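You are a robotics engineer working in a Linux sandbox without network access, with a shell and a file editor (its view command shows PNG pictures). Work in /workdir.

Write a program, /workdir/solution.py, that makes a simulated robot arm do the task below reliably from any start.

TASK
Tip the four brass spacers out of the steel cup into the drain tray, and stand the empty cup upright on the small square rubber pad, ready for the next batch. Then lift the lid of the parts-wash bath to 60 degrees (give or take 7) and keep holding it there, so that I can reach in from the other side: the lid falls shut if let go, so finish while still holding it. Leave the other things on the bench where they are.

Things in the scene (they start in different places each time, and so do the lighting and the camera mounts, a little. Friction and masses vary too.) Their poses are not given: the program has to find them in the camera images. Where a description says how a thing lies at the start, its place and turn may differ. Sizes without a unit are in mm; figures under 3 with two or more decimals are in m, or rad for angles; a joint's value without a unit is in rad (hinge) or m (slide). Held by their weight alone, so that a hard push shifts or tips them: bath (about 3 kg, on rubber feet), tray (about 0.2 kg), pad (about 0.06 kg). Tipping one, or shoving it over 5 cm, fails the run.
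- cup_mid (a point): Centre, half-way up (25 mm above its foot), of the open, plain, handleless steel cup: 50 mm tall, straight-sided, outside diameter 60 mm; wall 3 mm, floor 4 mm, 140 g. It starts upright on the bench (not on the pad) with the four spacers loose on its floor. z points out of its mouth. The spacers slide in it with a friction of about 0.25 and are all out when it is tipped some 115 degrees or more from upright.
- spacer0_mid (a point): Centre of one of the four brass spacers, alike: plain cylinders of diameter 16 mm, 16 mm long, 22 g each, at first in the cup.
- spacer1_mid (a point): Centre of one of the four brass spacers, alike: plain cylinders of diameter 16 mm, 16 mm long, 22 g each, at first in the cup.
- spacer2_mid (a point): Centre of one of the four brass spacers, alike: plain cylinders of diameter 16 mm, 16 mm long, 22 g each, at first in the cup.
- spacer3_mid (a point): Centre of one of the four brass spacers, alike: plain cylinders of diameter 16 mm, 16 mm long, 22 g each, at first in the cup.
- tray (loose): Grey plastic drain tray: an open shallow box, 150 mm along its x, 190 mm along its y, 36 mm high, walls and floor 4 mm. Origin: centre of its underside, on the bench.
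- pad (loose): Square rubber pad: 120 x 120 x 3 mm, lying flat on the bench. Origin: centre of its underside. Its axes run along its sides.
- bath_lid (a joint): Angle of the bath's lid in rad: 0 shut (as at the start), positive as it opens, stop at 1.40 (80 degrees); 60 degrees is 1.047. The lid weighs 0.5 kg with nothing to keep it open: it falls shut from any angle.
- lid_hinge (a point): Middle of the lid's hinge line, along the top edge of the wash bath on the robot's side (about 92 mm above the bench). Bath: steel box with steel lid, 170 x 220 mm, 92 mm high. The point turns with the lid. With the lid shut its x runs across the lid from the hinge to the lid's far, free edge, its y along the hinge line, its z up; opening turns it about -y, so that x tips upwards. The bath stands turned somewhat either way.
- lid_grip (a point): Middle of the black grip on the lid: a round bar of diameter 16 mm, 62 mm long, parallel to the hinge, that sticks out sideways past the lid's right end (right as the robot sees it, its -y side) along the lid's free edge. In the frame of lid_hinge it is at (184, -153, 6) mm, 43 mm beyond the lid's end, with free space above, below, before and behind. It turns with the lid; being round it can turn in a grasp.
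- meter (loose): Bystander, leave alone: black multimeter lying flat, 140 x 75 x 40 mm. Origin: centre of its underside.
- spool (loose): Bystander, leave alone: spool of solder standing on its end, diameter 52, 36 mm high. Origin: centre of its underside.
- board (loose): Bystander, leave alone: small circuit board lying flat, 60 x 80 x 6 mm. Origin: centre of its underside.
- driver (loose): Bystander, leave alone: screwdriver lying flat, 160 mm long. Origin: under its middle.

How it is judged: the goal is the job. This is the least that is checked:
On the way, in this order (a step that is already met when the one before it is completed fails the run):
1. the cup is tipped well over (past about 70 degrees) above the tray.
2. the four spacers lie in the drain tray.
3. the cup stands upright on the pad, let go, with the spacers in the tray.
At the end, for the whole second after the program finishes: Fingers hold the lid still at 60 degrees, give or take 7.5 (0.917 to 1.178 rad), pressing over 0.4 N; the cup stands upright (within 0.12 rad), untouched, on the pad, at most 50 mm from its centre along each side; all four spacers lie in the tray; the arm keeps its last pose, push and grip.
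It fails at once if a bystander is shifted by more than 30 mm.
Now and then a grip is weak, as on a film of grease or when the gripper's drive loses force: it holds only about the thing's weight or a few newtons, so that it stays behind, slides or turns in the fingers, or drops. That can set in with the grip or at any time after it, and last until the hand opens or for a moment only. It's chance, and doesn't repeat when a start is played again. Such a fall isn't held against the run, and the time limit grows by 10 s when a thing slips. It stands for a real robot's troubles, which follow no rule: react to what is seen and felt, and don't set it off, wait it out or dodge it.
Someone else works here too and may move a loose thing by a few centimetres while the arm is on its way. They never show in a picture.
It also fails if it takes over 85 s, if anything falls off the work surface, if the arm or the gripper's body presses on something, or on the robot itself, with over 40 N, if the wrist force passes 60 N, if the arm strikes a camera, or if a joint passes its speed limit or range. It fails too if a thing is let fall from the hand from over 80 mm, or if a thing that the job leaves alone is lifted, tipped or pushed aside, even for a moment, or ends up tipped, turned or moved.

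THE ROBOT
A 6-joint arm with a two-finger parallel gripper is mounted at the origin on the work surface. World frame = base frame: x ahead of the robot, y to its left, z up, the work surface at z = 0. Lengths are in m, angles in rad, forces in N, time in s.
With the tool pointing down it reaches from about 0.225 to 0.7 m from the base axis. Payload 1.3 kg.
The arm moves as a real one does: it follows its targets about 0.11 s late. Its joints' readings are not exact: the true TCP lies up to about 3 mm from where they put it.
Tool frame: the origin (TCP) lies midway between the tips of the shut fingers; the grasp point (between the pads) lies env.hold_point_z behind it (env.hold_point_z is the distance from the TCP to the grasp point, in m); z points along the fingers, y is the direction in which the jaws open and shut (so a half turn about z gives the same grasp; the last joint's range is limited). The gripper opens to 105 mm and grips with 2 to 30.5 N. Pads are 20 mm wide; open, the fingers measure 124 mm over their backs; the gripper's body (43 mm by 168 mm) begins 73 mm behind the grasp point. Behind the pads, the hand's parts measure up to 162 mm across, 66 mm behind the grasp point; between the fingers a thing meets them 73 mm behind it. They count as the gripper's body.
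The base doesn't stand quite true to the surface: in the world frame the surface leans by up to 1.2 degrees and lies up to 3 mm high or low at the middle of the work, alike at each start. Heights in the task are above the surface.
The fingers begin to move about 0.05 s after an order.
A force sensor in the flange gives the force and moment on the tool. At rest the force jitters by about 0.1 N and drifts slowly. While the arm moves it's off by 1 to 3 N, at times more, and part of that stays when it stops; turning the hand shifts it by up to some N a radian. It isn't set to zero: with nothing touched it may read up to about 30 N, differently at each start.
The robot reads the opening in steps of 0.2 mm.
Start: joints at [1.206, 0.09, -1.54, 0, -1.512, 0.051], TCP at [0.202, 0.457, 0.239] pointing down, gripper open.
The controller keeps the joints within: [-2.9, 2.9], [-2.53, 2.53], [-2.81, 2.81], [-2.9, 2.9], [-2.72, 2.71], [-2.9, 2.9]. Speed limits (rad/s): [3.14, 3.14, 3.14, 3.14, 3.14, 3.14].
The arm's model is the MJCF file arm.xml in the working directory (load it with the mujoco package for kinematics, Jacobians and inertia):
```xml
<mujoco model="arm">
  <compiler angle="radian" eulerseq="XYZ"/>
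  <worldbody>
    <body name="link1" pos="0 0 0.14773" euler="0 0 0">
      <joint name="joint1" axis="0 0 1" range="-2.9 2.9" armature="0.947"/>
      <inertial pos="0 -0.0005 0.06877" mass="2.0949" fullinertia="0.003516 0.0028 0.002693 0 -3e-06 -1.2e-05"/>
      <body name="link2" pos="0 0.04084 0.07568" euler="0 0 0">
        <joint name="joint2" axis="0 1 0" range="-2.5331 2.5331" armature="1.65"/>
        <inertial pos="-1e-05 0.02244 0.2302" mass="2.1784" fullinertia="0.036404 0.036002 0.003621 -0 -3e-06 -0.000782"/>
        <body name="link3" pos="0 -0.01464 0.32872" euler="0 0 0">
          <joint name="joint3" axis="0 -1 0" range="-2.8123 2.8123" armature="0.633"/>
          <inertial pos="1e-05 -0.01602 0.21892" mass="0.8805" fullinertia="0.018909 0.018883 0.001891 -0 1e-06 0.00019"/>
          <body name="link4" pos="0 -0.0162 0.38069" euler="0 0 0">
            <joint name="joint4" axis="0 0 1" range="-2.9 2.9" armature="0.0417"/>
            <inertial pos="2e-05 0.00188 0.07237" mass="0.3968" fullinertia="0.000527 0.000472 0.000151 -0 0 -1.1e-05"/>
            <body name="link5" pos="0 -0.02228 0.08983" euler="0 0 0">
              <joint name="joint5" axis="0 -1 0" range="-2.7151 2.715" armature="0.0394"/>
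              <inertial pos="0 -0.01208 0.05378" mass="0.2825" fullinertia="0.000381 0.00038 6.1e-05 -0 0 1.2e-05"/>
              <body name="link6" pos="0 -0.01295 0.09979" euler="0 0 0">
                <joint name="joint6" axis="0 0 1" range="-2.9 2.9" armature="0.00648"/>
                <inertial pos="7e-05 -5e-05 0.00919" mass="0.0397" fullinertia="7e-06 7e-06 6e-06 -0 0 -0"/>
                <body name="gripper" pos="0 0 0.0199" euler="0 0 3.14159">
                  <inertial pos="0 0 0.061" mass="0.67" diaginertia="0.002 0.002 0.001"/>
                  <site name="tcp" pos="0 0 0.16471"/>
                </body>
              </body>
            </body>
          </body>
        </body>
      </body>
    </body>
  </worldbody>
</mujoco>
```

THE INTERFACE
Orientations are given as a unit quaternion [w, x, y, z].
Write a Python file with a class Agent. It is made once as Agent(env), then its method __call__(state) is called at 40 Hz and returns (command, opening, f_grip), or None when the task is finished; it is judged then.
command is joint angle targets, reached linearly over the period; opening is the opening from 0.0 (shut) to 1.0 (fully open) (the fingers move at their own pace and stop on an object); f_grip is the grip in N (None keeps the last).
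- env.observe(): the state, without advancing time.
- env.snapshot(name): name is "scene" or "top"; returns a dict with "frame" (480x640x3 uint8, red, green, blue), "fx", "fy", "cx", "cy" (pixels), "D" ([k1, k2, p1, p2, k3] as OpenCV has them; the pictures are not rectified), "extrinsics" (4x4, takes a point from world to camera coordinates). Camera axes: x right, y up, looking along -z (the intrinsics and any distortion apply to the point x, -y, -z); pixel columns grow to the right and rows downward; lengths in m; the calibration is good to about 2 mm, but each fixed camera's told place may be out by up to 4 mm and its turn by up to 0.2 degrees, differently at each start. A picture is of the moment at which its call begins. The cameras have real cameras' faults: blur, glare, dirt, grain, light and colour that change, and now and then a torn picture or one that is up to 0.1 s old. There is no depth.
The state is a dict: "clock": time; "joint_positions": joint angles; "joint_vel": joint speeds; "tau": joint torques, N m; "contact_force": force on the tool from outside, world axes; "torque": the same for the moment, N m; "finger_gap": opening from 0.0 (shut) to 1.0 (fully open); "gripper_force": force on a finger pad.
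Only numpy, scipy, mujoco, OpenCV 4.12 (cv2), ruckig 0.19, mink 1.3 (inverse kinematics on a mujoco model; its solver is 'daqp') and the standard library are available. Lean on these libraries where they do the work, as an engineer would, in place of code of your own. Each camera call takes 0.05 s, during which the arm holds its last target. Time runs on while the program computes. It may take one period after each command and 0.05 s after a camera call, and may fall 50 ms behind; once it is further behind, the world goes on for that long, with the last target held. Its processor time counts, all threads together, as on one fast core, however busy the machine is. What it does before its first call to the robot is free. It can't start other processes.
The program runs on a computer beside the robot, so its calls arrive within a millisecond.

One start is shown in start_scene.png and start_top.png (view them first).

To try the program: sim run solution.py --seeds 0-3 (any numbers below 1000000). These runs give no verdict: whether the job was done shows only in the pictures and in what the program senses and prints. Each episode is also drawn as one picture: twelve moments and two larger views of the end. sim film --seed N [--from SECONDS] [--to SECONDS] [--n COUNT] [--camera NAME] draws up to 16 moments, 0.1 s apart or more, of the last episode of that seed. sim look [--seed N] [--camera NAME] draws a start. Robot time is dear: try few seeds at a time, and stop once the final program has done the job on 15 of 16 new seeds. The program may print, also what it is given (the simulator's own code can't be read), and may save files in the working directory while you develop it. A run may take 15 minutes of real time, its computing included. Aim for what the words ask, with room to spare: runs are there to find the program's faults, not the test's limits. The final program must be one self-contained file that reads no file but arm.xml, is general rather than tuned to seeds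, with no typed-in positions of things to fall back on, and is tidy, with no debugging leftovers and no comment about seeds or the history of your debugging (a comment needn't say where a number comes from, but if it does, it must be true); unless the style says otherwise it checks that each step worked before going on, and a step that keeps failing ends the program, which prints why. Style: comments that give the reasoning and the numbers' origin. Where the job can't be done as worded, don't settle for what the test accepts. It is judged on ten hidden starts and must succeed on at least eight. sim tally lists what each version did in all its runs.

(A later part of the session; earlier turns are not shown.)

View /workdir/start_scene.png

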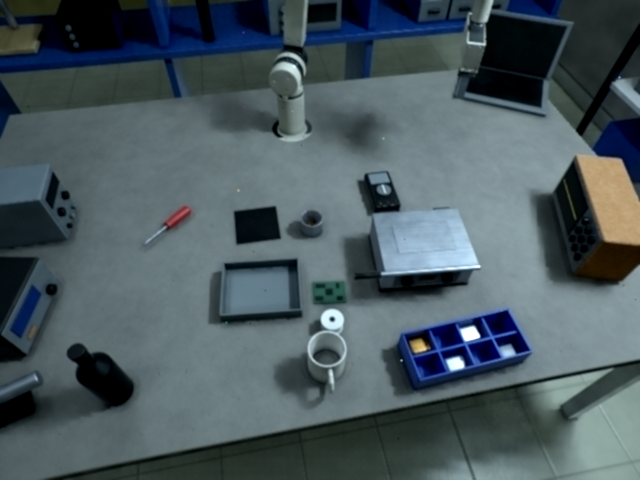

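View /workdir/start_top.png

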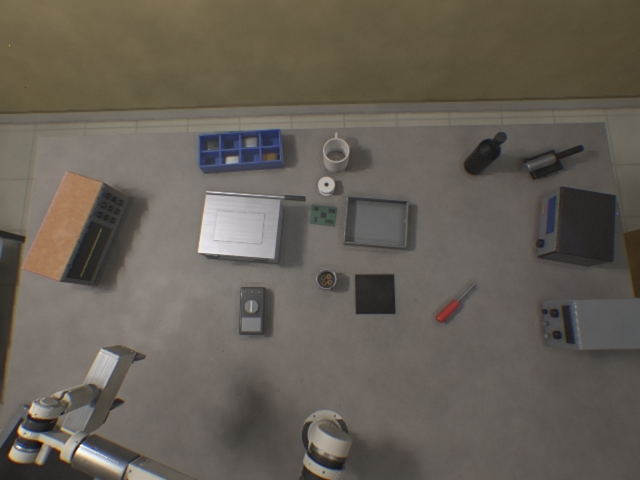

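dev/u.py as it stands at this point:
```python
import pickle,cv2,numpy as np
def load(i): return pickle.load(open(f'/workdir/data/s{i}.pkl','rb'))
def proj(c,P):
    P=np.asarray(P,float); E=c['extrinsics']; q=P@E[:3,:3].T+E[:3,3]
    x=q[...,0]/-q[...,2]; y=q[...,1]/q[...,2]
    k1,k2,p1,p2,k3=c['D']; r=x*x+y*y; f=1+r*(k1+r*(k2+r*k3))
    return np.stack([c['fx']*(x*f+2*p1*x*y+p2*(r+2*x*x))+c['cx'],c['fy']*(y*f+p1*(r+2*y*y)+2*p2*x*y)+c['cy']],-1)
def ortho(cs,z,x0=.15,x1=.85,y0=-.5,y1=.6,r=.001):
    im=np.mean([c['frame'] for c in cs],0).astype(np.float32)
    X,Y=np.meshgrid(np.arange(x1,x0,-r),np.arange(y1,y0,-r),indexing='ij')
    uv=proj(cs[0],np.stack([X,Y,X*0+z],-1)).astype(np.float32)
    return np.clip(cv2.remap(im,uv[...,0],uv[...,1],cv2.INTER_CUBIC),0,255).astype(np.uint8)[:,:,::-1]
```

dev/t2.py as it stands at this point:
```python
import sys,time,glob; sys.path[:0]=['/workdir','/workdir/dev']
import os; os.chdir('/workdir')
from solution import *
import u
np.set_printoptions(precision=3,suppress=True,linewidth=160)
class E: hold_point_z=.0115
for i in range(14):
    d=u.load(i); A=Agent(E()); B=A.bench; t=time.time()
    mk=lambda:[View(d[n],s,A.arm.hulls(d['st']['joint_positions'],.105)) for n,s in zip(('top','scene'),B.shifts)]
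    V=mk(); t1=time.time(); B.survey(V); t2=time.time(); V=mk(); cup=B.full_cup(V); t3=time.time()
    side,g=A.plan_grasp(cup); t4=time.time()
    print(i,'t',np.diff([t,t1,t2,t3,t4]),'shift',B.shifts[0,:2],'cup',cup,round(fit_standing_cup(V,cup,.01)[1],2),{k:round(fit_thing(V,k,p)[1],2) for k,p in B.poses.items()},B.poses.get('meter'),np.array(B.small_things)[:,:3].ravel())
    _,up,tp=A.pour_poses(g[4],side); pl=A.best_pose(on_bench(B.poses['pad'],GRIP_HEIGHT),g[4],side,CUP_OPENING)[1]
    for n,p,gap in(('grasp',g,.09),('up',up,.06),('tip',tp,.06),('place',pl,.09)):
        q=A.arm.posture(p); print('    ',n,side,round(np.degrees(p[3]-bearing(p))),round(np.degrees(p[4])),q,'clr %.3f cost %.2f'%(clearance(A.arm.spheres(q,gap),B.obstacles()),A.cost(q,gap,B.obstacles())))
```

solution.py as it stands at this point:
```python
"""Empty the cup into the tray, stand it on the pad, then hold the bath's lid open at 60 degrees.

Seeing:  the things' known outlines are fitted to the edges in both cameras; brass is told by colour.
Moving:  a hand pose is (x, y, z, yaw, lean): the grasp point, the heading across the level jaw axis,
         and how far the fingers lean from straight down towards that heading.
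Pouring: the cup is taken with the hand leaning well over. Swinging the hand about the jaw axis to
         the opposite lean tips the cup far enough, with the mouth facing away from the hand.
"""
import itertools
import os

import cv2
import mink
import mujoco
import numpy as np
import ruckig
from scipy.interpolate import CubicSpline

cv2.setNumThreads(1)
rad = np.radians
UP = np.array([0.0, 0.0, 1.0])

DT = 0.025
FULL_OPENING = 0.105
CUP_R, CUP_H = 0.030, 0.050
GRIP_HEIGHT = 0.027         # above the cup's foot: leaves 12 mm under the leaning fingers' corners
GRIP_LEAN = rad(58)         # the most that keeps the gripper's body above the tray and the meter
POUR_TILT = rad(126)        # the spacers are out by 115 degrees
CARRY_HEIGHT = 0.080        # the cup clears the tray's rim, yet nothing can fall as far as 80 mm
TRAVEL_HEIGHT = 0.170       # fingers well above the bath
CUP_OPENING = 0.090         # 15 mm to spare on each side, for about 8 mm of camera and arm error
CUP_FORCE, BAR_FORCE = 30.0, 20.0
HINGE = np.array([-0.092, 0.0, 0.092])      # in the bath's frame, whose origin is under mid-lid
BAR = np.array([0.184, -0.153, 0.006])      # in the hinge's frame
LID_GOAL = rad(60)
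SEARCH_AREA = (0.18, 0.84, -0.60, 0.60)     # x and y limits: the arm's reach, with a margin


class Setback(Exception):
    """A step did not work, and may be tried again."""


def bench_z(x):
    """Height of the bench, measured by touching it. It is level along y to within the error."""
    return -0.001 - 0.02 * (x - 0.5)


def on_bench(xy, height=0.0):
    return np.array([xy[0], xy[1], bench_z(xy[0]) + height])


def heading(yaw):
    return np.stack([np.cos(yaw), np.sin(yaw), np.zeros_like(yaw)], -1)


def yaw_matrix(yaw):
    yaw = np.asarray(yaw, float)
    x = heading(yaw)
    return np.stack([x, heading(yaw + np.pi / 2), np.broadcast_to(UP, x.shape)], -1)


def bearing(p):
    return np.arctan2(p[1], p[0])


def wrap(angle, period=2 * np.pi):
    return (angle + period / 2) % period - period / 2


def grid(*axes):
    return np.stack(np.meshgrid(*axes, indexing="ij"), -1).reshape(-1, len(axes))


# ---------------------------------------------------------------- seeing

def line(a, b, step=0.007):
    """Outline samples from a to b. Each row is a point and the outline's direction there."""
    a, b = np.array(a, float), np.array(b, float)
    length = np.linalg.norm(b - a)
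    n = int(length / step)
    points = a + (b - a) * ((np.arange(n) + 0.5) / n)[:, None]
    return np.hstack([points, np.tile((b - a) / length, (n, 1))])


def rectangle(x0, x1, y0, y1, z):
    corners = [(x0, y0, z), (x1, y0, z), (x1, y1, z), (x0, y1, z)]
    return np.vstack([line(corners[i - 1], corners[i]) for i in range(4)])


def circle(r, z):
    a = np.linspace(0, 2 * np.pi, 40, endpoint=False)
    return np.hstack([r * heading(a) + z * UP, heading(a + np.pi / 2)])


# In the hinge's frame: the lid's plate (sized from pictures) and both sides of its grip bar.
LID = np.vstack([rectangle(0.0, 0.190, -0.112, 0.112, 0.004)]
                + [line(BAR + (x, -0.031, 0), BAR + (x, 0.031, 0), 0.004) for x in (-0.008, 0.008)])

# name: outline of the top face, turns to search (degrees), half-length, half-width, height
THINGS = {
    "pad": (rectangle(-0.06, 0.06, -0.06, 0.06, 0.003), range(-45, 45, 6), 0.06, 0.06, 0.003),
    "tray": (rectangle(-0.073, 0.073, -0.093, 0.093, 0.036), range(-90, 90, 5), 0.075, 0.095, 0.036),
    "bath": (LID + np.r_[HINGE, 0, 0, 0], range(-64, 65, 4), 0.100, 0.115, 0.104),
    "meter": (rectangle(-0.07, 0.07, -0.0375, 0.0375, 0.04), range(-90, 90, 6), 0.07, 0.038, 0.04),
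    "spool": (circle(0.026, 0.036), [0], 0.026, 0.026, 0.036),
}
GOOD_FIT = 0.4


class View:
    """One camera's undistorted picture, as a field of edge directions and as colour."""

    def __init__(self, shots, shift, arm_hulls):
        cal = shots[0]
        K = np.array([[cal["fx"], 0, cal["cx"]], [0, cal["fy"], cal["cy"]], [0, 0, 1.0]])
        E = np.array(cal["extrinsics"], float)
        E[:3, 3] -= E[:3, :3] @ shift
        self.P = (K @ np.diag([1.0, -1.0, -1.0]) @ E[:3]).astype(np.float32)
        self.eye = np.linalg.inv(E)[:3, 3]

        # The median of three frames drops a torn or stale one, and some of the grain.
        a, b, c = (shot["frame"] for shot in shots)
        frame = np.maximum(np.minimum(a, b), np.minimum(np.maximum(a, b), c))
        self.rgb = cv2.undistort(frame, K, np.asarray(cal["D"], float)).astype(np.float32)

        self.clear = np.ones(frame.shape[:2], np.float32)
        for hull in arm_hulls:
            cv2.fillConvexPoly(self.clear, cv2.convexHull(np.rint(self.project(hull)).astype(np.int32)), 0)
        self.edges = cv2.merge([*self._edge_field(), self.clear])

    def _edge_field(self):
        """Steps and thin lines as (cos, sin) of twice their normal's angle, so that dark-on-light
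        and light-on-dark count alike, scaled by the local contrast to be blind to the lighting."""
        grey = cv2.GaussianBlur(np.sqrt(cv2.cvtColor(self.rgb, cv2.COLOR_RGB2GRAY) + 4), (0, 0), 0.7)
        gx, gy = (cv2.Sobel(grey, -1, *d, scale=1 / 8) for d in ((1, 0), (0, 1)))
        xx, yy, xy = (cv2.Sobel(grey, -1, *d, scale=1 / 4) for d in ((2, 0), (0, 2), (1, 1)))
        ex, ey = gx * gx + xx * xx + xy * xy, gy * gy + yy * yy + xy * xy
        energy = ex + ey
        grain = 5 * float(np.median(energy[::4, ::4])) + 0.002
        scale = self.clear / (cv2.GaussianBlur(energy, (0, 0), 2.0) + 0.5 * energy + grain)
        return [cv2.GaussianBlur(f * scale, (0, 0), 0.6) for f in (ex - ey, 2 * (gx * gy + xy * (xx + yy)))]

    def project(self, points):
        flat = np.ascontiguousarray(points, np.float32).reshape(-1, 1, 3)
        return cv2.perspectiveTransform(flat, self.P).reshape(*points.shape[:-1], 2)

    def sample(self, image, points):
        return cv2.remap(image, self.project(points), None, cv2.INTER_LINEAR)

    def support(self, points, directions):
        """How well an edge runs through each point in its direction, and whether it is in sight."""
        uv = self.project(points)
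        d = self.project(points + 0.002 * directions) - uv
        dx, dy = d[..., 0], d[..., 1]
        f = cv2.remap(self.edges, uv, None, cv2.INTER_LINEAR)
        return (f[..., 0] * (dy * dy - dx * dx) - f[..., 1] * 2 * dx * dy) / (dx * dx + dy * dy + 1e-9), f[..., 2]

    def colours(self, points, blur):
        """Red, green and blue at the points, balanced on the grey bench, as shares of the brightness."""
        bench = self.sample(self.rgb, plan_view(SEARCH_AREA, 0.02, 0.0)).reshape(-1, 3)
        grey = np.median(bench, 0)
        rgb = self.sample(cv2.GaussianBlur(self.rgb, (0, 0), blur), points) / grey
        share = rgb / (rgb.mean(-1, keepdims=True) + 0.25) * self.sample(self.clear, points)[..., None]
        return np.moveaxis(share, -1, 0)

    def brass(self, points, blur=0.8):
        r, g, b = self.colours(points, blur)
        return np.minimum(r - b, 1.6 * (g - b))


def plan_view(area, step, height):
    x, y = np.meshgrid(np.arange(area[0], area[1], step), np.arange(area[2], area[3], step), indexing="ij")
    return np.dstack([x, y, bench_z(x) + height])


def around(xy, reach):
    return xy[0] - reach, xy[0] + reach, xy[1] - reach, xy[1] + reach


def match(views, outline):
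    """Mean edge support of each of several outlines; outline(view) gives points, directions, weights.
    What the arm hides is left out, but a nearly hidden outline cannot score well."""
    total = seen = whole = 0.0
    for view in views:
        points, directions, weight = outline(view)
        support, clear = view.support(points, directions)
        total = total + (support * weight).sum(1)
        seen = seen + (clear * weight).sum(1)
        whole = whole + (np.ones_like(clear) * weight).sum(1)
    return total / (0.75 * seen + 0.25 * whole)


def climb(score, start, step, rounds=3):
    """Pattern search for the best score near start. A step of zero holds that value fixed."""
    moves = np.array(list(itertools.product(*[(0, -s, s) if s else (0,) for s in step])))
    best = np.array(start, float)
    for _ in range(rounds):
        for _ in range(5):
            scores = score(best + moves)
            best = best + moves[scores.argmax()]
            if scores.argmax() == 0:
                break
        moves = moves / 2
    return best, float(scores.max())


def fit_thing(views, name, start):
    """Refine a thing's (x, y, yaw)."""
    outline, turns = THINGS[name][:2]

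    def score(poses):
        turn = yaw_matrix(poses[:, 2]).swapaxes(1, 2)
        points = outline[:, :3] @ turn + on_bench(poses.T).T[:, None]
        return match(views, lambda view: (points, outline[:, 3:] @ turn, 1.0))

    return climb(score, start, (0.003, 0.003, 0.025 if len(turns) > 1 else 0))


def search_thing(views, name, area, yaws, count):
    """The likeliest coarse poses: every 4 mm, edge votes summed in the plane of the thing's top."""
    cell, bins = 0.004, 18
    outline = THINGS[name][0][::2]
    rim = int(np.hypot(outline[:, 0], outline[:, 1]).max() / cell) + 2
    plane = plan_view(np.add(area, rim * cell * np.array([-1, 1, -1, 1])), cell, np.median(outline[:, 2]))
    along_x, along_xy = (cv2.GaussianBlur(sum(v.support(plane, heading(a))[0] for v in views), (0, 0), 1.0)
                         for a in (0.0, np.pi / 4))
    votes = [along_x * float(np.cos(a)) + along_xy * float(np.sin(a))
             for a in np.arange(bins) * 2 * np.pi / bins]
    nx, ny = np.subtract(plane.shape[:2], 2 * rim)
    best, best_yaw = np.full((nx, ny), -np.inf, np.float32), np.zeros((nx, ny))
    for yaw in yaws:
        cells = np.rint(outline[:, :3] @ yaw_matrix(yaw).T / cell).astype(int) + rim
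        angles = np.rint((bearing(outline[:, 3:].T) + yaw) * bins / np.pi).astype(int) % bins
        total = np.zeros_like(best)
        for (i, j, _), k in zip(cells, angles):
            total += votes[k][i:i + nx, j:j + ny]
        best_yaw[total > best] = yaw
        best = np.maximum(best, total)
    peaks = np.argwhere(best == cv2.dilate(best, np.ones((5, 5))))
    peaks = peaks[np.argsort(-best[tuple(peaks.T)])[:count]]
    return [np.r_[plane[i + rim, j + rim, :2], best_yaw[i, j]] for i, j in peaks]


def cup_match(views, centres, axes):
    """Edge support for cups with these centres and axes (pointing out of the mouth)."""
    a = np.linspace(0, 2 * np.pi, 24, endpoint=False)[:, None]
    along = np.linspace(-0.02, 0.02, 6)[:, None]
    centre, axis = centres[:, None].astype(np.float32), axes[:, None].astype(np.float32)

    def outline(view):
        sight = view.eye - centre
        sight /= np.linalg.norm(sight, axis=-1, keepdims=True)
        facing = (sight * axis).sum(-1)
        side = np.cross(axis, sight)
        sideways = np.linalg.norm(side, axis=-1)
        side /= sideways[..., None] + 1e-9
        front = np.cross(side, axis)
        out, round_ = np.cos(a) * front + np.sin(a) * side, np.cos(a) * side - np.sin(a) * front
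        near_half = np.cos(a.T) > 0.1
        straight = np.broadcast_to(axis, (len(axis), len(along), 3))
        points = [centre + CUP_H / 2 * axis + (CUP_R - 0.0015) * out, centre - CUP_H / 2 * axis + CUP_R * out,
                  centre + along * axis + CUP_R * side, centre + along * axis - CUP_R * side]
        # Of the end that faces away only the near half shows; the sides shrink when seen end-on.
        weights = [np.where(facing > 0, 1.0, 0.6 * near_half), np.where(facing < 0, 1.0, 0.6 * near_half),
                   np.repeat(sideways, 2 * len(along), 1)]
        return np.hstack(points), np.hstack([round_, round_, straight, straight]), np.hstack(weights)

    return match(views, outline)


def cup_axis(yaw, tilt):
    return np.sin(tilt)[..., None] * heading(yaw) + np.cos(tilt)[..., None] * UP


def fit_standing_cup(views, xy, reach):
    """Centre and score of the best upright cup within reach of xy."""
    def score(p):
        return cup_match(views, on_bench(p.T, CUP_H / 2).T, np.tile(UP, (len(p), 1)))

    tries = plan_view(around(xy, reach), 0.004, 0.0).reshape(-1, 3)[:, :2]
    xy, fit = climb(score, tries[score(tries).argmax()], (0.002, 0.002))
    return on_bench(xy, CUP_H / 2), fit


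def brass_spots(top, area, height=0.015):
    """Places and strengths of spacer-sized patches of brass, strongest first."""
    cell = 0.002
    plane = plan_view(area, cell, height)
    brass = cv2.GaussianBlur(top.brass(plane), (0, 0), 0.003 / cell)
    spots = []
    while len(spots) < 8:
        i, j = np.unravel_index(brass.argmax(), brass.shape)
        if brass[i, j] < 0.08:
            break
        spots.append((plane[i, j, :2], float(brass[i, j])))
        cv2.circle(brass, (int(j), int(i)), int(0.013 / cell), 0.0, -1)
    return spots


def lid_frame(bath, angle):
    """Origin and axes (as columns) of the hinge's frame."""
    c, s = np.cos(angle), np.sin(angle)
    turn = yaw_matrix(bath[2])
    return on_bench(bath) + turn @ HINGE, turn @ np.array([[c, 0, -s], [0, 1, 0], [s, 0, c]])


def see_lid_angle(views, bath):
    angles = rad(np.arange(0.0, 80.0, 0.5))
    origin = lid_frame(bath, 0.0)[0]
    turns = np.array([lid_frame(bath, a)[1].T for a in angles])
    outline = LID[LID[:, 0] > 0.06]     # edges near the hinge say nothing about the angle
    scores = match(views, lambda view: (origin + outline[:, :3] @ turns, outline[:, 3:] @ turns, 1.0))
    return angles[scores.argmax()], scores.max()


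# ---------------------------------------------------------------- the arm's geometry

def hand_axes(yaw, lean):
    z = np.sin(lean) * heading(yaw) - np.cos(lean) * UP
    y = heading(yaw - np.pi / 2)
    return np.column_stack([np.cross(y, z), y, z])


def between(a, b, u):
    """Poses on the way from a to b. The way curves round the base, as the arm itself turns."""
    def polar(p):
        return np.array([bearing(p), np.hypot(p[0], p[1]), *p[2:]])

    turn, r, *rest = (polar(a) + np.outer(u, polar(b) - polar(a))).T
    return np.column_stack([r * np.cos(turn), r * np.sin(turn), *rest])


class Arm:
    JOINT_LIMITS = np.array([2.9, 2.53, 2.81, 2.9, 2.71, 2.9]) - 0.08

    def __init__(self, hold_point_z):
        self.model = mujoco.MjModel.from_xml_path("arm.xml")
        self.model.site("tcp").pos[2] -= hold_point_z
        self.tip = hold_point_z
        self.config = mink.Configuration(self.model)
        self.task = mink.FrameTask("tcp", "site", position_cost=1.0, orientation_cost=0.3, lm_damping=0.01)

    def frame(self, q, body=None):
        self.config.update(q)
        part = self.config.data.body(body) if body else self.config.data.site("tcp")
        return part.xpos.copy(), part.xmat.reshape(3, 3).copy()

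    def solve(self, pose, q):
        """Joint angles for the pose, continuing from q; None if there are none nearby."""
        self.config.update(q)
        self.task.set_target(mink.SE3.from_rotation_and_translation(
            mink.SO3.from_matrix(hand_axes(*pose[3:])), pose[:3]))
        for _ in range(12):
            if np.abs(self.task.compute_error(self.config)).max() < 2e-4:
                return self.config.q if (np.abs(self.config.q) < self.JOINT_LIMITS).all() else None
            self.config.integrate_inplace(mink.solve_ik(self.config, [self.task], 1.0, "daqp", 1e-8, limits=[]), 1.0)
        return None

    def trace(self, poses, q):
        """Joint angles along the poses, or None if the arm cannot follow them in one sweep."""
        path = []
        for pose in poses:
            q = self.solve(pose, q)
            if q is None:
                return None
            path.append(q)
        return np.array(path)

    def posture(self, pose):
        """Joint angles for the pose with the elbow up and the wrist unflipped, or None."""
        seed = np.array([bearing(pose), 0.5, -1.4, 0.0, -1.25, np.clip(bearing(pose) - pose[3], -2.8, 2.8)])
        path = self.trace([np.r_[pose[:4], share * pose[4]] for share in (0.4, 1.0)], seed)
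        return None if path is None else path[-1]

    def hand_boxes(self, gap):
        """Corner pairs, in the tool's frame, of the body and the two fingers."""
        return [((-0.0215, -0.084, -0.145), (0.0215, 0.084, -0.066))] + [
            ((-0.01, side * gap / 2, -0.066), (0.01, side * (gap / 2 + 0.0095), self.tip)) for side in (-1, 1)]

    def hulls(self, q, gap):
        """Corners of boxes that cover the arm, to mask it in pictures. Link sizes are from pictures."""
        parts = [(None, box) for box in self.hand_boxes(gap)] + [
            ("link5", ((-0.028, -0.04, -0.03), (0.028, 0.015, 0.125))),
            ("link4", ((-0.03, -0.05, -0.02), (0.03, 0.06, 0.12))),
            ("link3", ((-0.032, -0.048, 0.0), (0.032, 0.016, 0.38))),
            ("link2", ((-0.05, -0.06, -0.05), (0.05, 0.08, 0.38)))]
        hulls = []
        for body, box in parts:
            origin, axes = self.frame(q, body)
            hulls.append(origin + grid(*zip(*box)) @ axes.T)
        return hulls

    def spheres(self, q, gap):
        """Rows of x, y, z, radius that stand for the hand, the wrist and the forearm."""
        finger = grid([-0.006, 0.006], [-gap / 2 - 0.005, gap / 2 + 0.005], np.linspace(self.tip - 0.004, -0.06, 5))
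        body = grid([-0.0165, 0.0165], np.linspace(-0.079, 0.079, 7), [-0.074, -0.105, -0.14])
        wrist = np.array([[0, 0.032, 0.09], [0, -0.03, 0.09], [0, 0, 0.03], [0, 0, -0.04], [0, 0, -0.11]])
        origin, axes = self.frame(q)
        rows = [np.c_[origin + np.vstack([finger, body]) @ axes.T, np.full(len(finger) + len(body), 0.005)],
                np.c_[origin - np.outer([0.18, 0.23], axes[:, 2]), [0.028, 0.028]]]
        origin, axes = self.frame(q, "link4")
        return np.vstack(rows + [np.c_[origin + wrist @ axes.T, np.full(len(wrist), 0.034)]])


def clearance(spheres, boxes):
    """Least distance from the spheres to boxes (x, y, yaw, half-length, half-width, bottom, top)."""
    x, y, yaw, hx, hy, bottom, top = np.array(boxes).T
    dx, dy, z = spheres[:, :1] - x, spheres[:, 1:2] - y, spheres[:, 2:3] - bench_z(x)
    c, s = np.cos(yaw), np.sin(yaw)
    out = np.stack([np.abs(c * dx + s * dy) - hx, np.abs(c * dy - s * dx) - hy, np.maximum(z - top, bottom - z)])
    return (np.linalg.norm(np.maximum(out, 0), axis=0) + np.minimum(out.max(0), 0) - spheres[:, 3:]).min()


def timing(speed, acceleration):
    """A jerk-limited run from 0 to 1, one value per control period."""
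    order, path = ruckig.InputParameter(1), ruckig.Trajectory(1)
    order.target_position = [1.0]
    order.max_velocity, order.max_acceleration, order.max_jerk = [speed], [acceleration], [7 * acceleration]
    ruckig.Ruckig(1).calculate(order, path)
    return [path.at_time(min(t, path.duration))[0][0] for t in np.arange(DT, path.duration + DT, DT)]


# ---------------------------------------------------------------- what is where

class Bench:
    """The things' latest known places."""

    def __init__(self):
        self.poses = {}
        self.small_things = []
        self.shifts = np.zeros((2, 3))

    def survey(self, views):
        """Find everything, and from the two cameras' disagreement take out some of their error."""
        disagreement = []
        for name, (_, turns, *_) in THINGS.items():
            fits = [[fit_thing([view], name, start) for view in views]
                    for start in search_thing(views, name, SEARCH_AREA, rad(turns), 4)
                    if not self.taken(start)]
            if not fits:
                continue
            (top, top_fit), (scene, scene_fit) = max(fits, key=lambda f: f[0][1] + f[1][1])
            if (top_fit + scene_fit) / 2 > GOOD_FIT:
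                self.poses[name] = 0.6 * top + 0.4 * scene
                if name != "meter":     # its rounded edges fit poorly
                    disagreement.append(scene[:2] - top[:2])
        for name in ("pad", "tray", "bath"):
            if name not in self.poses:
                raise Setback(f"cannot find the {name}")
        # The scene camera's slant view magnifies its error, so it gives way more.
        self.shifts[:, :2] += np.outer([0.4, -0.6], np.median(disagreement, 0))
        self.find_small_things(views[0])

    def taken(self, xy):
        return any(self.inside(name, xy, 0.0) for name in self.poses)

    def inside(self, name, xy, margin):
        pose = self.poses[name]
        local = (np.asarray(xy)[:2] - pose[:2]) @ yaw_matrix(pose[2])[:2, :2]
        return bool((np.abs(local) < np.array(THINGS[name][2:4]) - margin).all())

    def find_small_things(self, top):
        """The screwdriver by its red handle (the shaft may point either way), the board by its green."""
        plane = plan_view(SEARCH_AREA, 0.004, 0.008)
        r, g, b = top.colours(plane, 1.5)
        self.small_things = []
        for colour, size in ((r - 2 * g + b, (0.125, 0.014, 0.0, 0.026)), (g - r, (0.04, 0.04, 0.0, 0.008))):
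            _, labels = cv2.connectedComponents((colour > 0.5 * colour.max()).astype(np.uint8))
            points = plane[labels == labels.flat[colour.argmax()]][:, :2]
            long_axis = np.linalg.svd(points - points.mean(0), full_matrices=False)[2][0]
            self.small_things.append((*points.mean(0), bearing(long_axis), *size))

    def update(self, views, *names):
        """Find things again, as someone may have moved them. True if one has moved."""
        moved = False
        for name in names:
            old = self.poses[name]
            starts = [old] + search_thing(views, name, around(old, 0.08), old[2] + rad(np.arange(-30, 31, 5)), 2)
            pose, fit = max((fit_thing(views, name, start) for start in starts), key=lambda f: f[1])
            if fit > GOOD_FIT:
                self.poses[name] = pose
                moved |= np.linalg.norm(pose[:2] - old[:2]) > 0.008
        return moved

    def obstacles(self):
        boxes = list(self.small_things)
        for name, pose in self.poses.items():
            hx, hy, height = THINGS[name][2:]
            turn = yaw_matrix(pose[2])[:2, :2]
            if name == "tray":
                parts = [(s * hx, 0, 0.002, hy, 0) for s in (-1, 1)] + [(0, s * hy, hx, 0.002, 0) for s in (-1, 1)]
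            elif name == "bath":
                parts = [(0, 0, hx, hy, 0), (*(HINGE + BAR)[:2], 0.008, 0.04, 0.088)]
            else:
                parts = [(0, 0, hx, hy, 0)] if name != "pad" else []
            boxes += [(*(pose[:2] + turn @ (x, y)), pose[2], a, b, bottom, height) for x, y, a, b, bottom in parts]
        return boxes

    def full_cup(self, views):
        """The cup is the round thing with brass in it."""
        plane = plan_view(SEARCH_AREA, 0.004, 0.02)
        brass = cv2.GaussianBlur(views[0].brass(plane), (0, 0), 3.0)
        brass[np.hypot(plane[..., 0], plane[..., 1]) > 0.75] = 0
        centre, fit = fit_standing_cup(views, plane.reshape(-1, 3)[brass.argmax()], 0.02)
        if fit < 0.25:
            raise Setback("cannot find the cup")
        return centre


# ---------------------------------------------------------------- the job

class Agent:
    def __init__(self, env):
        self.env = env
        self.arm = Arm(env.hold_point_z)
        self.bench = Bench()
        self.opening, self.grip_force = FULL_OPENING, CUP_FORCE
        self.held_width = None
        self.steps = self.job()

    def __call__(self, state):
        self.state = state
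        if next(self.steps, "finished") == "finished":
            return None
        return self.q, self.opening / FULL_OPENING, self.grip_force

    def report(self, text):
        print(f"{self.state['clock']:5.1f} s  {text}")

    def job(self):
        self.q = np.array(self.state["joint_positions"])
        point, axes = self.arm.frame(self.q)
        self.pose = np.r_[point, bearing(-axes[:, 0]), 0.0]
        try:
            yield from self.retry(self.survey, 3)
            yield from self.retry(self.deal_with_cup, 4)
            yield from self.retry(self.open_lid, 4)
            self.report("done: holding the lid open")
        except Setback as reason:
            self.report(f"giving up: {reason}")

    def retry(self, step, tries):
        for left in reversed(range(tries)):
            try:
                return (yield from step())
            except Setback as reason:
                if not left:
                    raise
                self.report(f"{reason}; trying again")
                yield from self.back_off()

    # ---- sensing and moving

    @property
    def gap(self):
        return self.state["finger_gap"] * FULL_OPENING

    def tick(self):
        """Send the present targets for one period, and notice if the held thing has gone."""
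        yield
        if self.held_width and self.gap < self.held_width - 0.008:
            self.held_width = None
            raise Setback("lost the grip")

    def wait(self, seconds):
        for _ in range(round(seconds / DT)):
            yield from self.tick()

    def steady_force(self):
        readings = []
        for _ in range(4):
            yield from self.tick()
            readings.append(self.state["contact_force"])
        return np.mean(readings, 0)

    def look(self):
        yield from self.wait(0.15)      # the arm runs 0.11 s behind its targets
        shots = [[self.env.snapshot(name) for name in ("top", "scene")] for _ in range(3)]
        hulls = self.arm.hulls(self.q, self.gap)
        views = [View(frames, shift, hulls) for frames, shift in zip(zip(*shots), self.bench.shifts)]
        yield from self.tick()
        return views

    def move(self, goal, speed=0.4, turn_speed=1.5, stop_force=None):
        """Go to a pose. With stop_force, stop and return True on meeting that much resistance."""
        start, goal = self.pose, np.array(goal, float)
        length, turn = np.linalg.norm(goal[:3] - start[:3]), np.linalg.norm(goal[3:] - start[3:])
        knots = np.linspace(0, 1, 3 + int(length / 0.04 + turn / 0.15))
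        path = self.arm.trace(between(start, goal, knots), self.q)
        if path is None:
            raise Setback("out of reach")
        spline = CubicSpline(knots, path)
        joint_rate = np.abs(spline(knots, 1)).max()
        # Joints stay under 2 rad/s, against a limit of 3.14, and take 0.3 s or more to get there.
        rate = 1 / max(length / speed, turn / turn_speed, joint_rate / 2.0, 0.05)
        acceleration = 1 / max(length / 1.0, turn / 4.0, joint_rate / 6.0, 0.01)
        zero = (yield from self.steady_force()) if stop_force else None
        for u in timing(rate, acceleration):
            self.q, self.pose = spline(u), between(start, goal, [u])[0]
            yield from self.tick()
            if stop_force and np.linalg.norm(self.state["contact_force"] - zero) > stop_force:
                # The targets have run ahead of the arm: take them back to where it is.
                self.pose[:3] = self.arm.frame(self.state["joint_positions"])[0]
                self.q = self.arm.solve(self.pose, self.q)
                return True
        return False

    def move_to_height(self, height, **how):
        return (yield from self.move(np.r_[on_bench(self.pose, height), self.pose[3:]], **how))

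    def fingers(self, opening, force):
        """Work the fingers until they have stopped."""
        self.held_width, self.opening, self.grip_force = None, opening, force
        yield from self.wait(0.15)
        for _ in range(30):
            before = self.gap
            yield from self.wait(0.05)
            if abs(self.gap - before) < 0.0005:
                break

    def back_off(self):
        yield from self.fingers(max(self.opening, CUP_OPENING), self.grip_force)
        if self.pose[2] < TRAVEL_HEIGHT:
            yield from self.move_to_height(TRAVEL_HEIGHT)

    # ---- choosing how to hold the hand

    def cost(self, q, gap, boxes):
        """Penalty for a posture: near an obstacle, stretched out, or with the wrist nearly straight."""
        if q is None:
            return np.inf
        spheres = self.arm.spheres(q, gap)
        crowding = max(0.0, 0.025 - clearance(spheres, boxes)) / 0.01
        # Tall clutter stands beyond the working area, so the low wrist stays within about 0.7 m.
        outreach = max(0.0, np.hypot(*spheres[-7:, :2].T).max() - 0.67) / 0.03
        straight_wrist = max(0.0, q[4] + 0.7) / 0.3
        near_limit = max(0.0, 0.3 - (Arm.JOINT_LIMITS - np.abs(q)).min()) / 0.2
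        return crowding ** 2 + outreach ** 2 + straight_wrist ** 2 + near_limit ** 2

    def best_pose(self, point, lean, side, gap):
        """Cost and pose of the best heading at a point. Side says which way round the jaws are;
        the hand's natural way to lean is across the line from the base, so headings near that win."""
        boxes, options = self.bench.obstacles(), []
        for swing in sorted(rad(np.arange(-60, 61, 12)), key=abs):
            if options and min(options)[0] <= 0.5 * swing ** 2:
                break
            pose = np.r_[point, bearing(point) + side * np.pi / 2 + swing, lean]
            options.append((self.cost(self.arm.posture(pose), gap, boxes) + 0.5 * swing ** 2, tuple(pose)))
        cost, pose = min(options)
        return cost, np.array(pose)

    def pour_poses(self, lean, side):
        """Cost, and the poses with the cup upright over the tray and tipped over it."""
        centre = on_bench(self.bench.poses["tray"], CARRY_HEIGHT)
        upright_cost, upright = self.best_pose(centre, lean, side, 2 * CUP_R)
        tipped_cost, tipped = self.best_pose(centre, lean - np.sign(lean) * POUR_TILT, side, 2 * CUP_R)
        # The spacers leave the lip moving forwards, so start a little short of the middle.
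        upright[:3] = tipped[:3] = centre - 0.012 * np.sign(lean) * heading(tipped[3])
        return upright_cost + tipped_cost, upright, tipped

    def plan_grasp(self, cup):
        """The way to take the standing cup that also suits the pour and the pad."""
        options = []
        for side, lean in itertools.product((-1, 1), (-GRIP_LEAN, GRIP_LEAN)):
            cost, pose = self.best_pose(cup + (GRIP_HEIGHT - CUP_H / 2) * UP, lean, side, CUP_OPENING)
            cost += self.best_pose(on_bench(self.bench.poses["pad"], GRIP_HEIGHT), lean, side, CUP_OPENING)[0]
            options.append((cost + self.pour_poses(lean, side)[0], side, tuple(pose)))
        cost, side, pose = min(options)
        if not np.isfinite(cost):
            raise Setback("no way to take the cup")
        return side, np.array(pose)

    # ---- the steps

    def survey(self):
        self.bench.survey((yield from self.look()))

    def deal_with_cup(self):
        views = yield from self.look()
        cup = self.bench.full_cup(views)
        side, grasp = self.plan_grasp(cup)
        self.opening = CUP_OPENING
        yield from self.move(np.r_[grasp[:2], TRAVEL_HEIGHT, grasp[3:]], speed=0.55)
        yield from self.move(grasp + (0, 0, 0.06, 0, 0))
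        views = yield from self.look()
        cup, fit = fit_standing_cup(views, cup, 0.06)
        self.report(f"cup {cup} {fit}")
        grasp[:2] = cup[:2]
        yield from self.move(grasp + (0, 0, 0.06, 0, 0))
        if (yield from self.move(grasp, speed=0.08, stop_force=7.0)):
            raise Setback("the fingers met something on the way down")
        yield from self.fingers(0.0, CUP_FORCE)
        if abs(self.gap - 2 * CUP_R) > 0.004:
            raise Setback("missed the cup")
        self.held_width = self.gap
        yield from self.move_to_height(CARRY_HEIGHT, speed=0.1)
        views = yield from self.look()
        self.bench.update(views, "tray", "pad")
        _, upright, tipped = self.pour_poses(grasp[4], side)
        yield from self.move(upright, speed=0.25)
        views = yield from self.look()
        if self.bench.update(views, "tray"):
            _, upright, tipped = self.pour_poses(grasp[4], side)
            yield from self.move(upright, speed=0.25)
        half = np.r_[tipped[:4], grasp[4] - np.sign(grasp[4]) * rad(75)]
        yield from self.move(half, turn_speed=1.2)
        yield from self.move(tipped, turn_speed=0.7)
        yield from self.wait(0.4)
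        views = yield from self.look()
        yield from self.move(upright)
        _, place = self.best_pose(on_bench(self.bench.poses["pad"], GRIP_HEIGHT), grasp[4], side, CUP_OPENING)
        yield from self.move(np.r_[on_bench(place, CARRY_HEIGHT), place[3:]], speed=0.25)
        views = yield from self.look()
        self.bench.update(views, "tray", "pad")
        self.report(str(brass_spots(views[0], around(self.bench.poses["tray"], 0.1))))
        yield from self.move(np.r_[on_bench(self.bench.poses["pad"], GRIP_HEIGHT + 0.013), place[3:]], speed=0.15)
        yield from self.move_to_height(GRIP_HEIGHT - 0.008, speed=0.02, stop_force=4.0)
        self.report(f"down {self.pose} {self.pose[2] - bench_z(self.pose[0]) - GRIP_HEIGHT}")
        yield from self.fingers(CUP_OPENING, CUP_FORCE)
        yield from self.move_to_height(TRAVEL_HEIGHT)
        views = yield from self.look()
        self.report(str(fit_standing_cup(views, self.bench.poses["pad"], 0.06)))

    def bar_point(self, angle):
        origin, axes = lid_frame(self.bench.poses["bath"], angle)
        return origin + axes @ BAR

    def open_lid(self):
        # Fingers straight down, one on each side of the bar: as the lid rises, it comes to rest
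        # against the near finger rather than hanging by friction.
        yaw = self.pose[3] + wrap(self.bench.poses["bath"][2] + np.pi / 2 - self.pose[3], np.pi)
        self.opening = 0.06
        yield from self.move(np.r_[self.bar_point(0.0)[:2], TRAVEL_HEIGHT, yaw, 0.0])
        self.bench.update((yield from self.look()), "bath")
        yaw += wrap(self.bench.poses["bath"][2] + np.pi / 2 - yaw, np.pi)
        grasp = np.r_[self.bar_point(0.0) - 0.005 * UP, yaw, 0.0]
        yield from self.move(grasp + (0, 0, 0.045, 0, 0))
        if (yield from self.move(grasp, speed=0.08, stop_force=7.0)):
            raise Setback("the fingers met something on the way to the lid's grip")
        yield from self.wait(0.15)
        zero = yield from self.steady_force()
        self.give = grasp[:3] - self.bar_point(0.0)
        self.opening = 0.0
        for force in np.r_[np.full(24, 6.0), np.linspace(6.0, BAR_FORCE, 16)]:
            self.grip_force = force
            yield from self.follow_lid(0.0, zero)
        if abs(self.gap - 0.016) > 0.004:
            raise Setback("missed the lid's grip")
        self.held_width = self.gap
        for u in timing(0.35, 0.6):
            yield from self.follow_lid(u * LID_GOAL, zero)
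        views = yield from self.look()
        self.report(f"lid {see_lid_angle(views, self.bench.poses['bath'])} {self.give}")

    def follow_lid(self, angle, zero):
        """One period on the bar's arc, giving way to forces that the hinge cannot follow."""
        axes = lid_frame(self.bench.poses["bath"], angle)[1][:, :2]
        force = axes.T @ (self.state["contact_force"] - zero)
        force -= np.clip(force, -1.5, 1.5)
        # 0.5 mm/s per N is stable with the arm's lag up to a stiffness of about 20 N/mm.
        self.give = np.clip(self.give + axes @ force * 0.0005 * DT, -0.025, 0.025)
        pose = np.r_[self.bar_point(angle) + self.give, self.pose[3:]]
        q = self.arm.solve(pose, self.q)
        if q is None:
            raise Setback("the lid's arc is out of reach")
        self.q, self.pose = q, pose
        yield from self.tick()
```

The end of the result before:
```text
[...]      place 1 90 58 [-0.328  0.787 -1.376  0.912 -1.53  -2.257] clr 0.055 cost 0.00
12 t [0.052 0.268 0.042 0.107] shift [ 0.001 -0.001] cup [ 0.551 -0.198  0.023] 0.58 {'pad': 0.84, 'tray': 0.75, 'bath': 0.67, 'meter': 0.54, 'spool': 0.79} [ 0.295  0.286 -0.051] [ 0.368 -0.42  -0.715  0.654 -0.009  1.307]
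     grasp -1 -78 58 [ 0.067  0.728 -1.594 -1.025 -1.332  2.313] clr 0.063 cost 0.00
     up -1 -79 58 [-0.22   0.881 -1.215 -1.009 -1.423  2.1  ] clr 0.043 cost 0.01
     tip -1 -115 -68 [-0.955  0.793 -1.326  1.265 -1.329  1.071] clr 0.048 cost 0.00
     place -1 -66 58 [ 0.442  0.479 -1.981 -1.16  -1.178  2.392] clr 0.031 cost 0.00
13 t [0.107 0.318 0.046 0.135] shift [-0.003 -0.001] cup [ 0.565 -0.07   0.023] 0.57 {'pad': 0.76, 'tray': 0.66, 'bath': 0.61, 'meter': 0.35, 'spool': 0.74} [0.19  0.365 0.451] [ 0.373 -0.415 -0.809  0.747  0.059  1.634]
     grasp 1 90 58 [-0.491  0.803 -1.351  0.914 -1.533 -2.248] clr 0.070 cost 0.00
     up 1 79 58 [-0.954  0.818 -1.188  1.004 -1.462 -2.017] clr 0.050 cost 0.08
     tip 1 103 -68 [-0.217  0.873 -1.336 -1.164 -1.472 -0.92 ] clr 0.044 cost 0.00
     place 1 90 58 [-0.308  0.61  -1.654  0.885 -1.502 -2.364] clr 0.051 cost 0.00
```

```bash
cd /workdir; python - <<'E'
s=open('solution.py').read()
s=s.replace('''"meter": (rectangle(-0.07, 0.07, -0.0375, 0.0375, 0.04), range(-90, 90, 6), 0.07, 0.038, 0.04),''','''"meter": (METER, range(-90, 90, 6), 0.07, 0.038, 0.04),''')
s=s.replace('''# name: outline''','''METER = np.vstack([rectangle(-0.07, 0.07, -0.0375, 0.0375, 0.04), circle(0.021, 0.04)])    # case and dial

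# name: outline''')
s=s.replace("(g - r, (0.04","(g - np.maximum(r, b), (0.04")
open('solution.py','w').write(s)
E
cat > dev/log.py <<'E'
import sys,pickle; sys.path.insert(0,'/workdir')
import numpy as np, solution as S
np.set_printoptions(precision=3,suppress=True,linewidth=200)
class Env:
    def __init__(s,e): s.e=e; s.hold_point_z=e.hold_point_z; s.shots=[]
    def snapshot(s,n): r=s.e.snapshot(n); s.shots.append(r); return r
    def observe(s): return s.e.observe()
class Agent(S.Agent):
    def __init__(s,env):
        super().__init__(Env(env)); s.L=[]; s.f=None
    def look(s,*a,**k):
        v=yield from super().look(*a,**k)
        pickle.dump(('look',s.state['clock'],s.env.shots[-6:],s.q,s.gap,s.pose.copy(),dict(s.bench.poses),s.bench.shifts.copy()),s.f); s.f.flush()
        return v
    def __call__(s,st):
        if s.f is None:
            n='r%.5f.pkl'%abs(st['contact_force'][0]); s.f=open('/workdir/data/'+n,'wb'); print('LOG',n)
        r=super().__call__(st)
        pickle.dump(('t',[st['clock'],s.gap,st['gripper_force'],s.grip_force,s.opening,*st['contact_force'],*s.pose,*st['torque'],s.held_width or 0]),s.f); s.f.flush()
        return r
E
cat > dev/run.sh <<'E'
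cd /workdir; sim run ${2:-dev/log.py} --seeds $1 > /tmp/o; grep -v LOG /tmp/o
awk '/^seed/{s=$2; sub(":","",s)} /LOG/{print "mv data/"$2" data/run"s".pkl"}' /tmp/o | sh
E
python dev/t2.py | grep shift | cut -c 100-; time sh dev/run.sh 0-1
```

```text
tray': 0.68, 'bath': 0.61, 'meter': 0.52, 'spool': 0.79} [ 0.35   0.103 -0.522] [ 0.348 -0.413 -0.738  0.649 -0.068 -1.356]
tray': 0.75, 'bath': 0.63, 'meter': 0.53, 'spool': 0.78} [ 0.3    0.23  -0.166] [ 0.271 -0.448  2.003  0.665 -0.022 -1.534]
tray': 0.72, 'bath': 0.63, 'meter': 0.45, 'spool': 0.76} [0.25  0.261 0.129] [ 0.346 -0.408 -0.837  0.7    0.065  1.527]
tray': 0.76, 'bath': 0.68, 'meter': 0.53, 'spool': 0.82} [0.351 0.257 0.064] [ 0.415 -0.397 -0.55   0.655 -0.045  1.3  ]
tray': 0.69, 'bath': 0.66, 'meter': 0.56, 'spool': 0.79} [0.306 0.254 0.263] [ 0.415 -0.407 -0.758  0.583  0.013  1.607]
tray': 0.69, 'bath': 0.66, 'meter': 0.45, 'spool': 0.75} [0.299 0.26  0.189] [ 0.411 -0.433 -0.705  0.642 -0.038 -1.42 ]
: 0.69, 'bath': 0.64, 'meter': 0.62, 'spool': 0.78} [ 0.334  0.27  -0.247] [ 0.32  -0.405 -0.437  0.683 -0.075  1.198]
tray': 0.7, 'bath': 0.61, 'meter': 0.59, 'spool': 0.81} [ 0.368  0.237 -0.353] [ 0.367 -0.368 -0.503  0.68  -0.11   1.323]
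ay': 0.79, 'bath': 0.68, 'meter': 0.5, 'spool': 0.75} [ 0.283  0.247 -0.171] [ 0.364 -0.41  -0.989  0.674 -0.033  1.358]
y': 0.74, 'bath': 0.61, 'meter': 0.52, 'spool': 0.68} [ 0.313  0.228 -0.12 ] [ 0.372 -0.383 -0.667  0.635  0.009  1.683]
ray': 0.74, 'bath': 0.65, 'meter': 0.48, 'spool': 0.78} [0.323 0.278 0.043] [ 0.432 -0.375  2.07   0.69   0.001  1.546]
'tray': 0.76, 'bath': 0.68, 'meter': 0.58, 'spool': 0.72} [ 0.292  0.224 -0.233] [ 0.31  -0.438 -0.773  0.715 -0.071  1.424]
'tray': 0.75, 'bath': 0.67, 'meter': 0.53, 'spool': 0.79} [ 0.304  0.288 -0.059] [ 0.368 -0.42  -0.715  0.65  -0.008  1.276]
'tray': 0.66, 'bath': 0.61, 'meter': 0.42, 'spool': 0.74} [0.194 0.368 0.458] [ 0.373 -0.415 -0.809  0.746  0.061  1.689]
seed 0: ran (4.49 s, 0.12 s of it while the program computed)
  peaks (forces smoothed over 0.04 s; joint_speed as a share of its limit): {'wrist_N': 0.01, 'joint_speed': 0.0}
  printed:
      1.1 s  out of reach; trying again
      1.8 s  out of reach; trying again
      2.5 s  out of reach; trying again
      3.2 s  giving up: out of reach
seed 1: ran (4.69 s, 0.32 s of it while the program computed)
  peaks (forces smoothed over 0.04 s; joint_speed as a share of its limit): {'wrist_N': 0.01, 'joint_speed': 0.0}
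  printed:
      1.2 s  out of reach; trying again
      2.0 s  out of reach; trying again
      2.7 s  out of reach; trying again
      3.3 s  giving up: out of reach
seed 0 drawn, picture: /workdir/pics/film_18_0.png
seed 1 drawn, picture: /workdir/pics/film_18_1.png
2 run

real	0m24.897s
user	0m0.071s
sys	0m0.037s
```

```bash
cd /workdir; sed -i 's/bearing(-axes\[:, 0\])/bearing(axes[:, 0])/' solution.py
cat > dev/dry.py <<'E'
import sys,os; sys.path[:0]=['/workdir','/workdir/dev']; os.chdir('/workdir')
import solution as S, u, numpy as np, io, contextlib
for i in range(14):
    d=u.load(i)
    class E:
        hold_point_z=.0115
        def snapshot(s,n): st['clock']+=.05; return d[n][0]
    st=dict(d['st']); A=S.Agent(E()); vmax=0; cl=(1,0); out=io.StringIO(); k=0
    with contextlib.redirect_stdout(out):
      while (r:=A(st)) is not None:
        vmax=max(vmax,np.abs(r[0]-st['joint_positions']).max()/.025)
        stop=(.016 if A.pose[2]>.07 and abs(A.pose[4])<.01 and A.opening==0 and not A.held_width or (A.held_width or 1)<.03 else .06)/.105
        g=st['finger_gap']; g+=np.clip(max(r[1],stop)-g,-.05,.05) if r[1]==0 else np.clip(r[1]-g,-.05,.05)
        st=dict(st,joint_positions=r[0].copy(),clock=st['clock']+.025,finger_gap=g); k+=1
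        if k%4==0 and A.bench.poses and abs(A.pose[4])>.01: cl=min(cl,(round(S.clearance(A.arm.spheres(A.q,A.gap),A.bench.obstacles()),3),round(st['clock'],1)))
    print(i,round(vmax,2),cl,[l for l in out.getvalue().splitlines() if 'ing' in l])
E
python dev/dry.py
```

```text
0 1.61 (np.float64(0.03), 16.2) [' 29.7 s  done: holding the lid open']
1 1.59 (np.float64(0.029), 6.6) [' 30.0 s  done: holding the lid open']
2 1.58 (np.float64(0.02), 19.5) [' 30.0 s  done: holding the lid open']
3 1.58 (np.float64(0.024), 18.5) [' 29.2 s  done: holding the lid open']
4 1.79 (np.float64(0.03), 8.6) [' 32.1 s  done: holding the lid open']
5 1.56 (np.float64(0.022), 19.0) [' 30.5 s  done: holding the lid open']
6 1.71 (np.float64(0.03), 16.7) [' 30.3 s  done: holding the lid open']
7 1.58 (np.float64(0.03), 8.6) [' 30.0 s  done: holding the lid open']
8 1.72 (np.float64(0.029), 16.2) [' 30.2 s  done: holding the lid open']
9 1.59 (np.float64(0.023), 5.9) [' 30.1 s  done: holding the lid open']
10 1.65 (np.float64(0.013), 18.7) [' 28.8 s  done: holding the lid open']
11 2.0 (np.float64(0.025), 5.6) [' 29.3 s  done: holding the lid open']
12 1.57 (np.float64(0.025), 19.5) [' 29.7 s  done: holding the lid open']
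13 2.0 (np.float64(0.019), 20.5) [' 29.9 s  done: holding the lid open']
```

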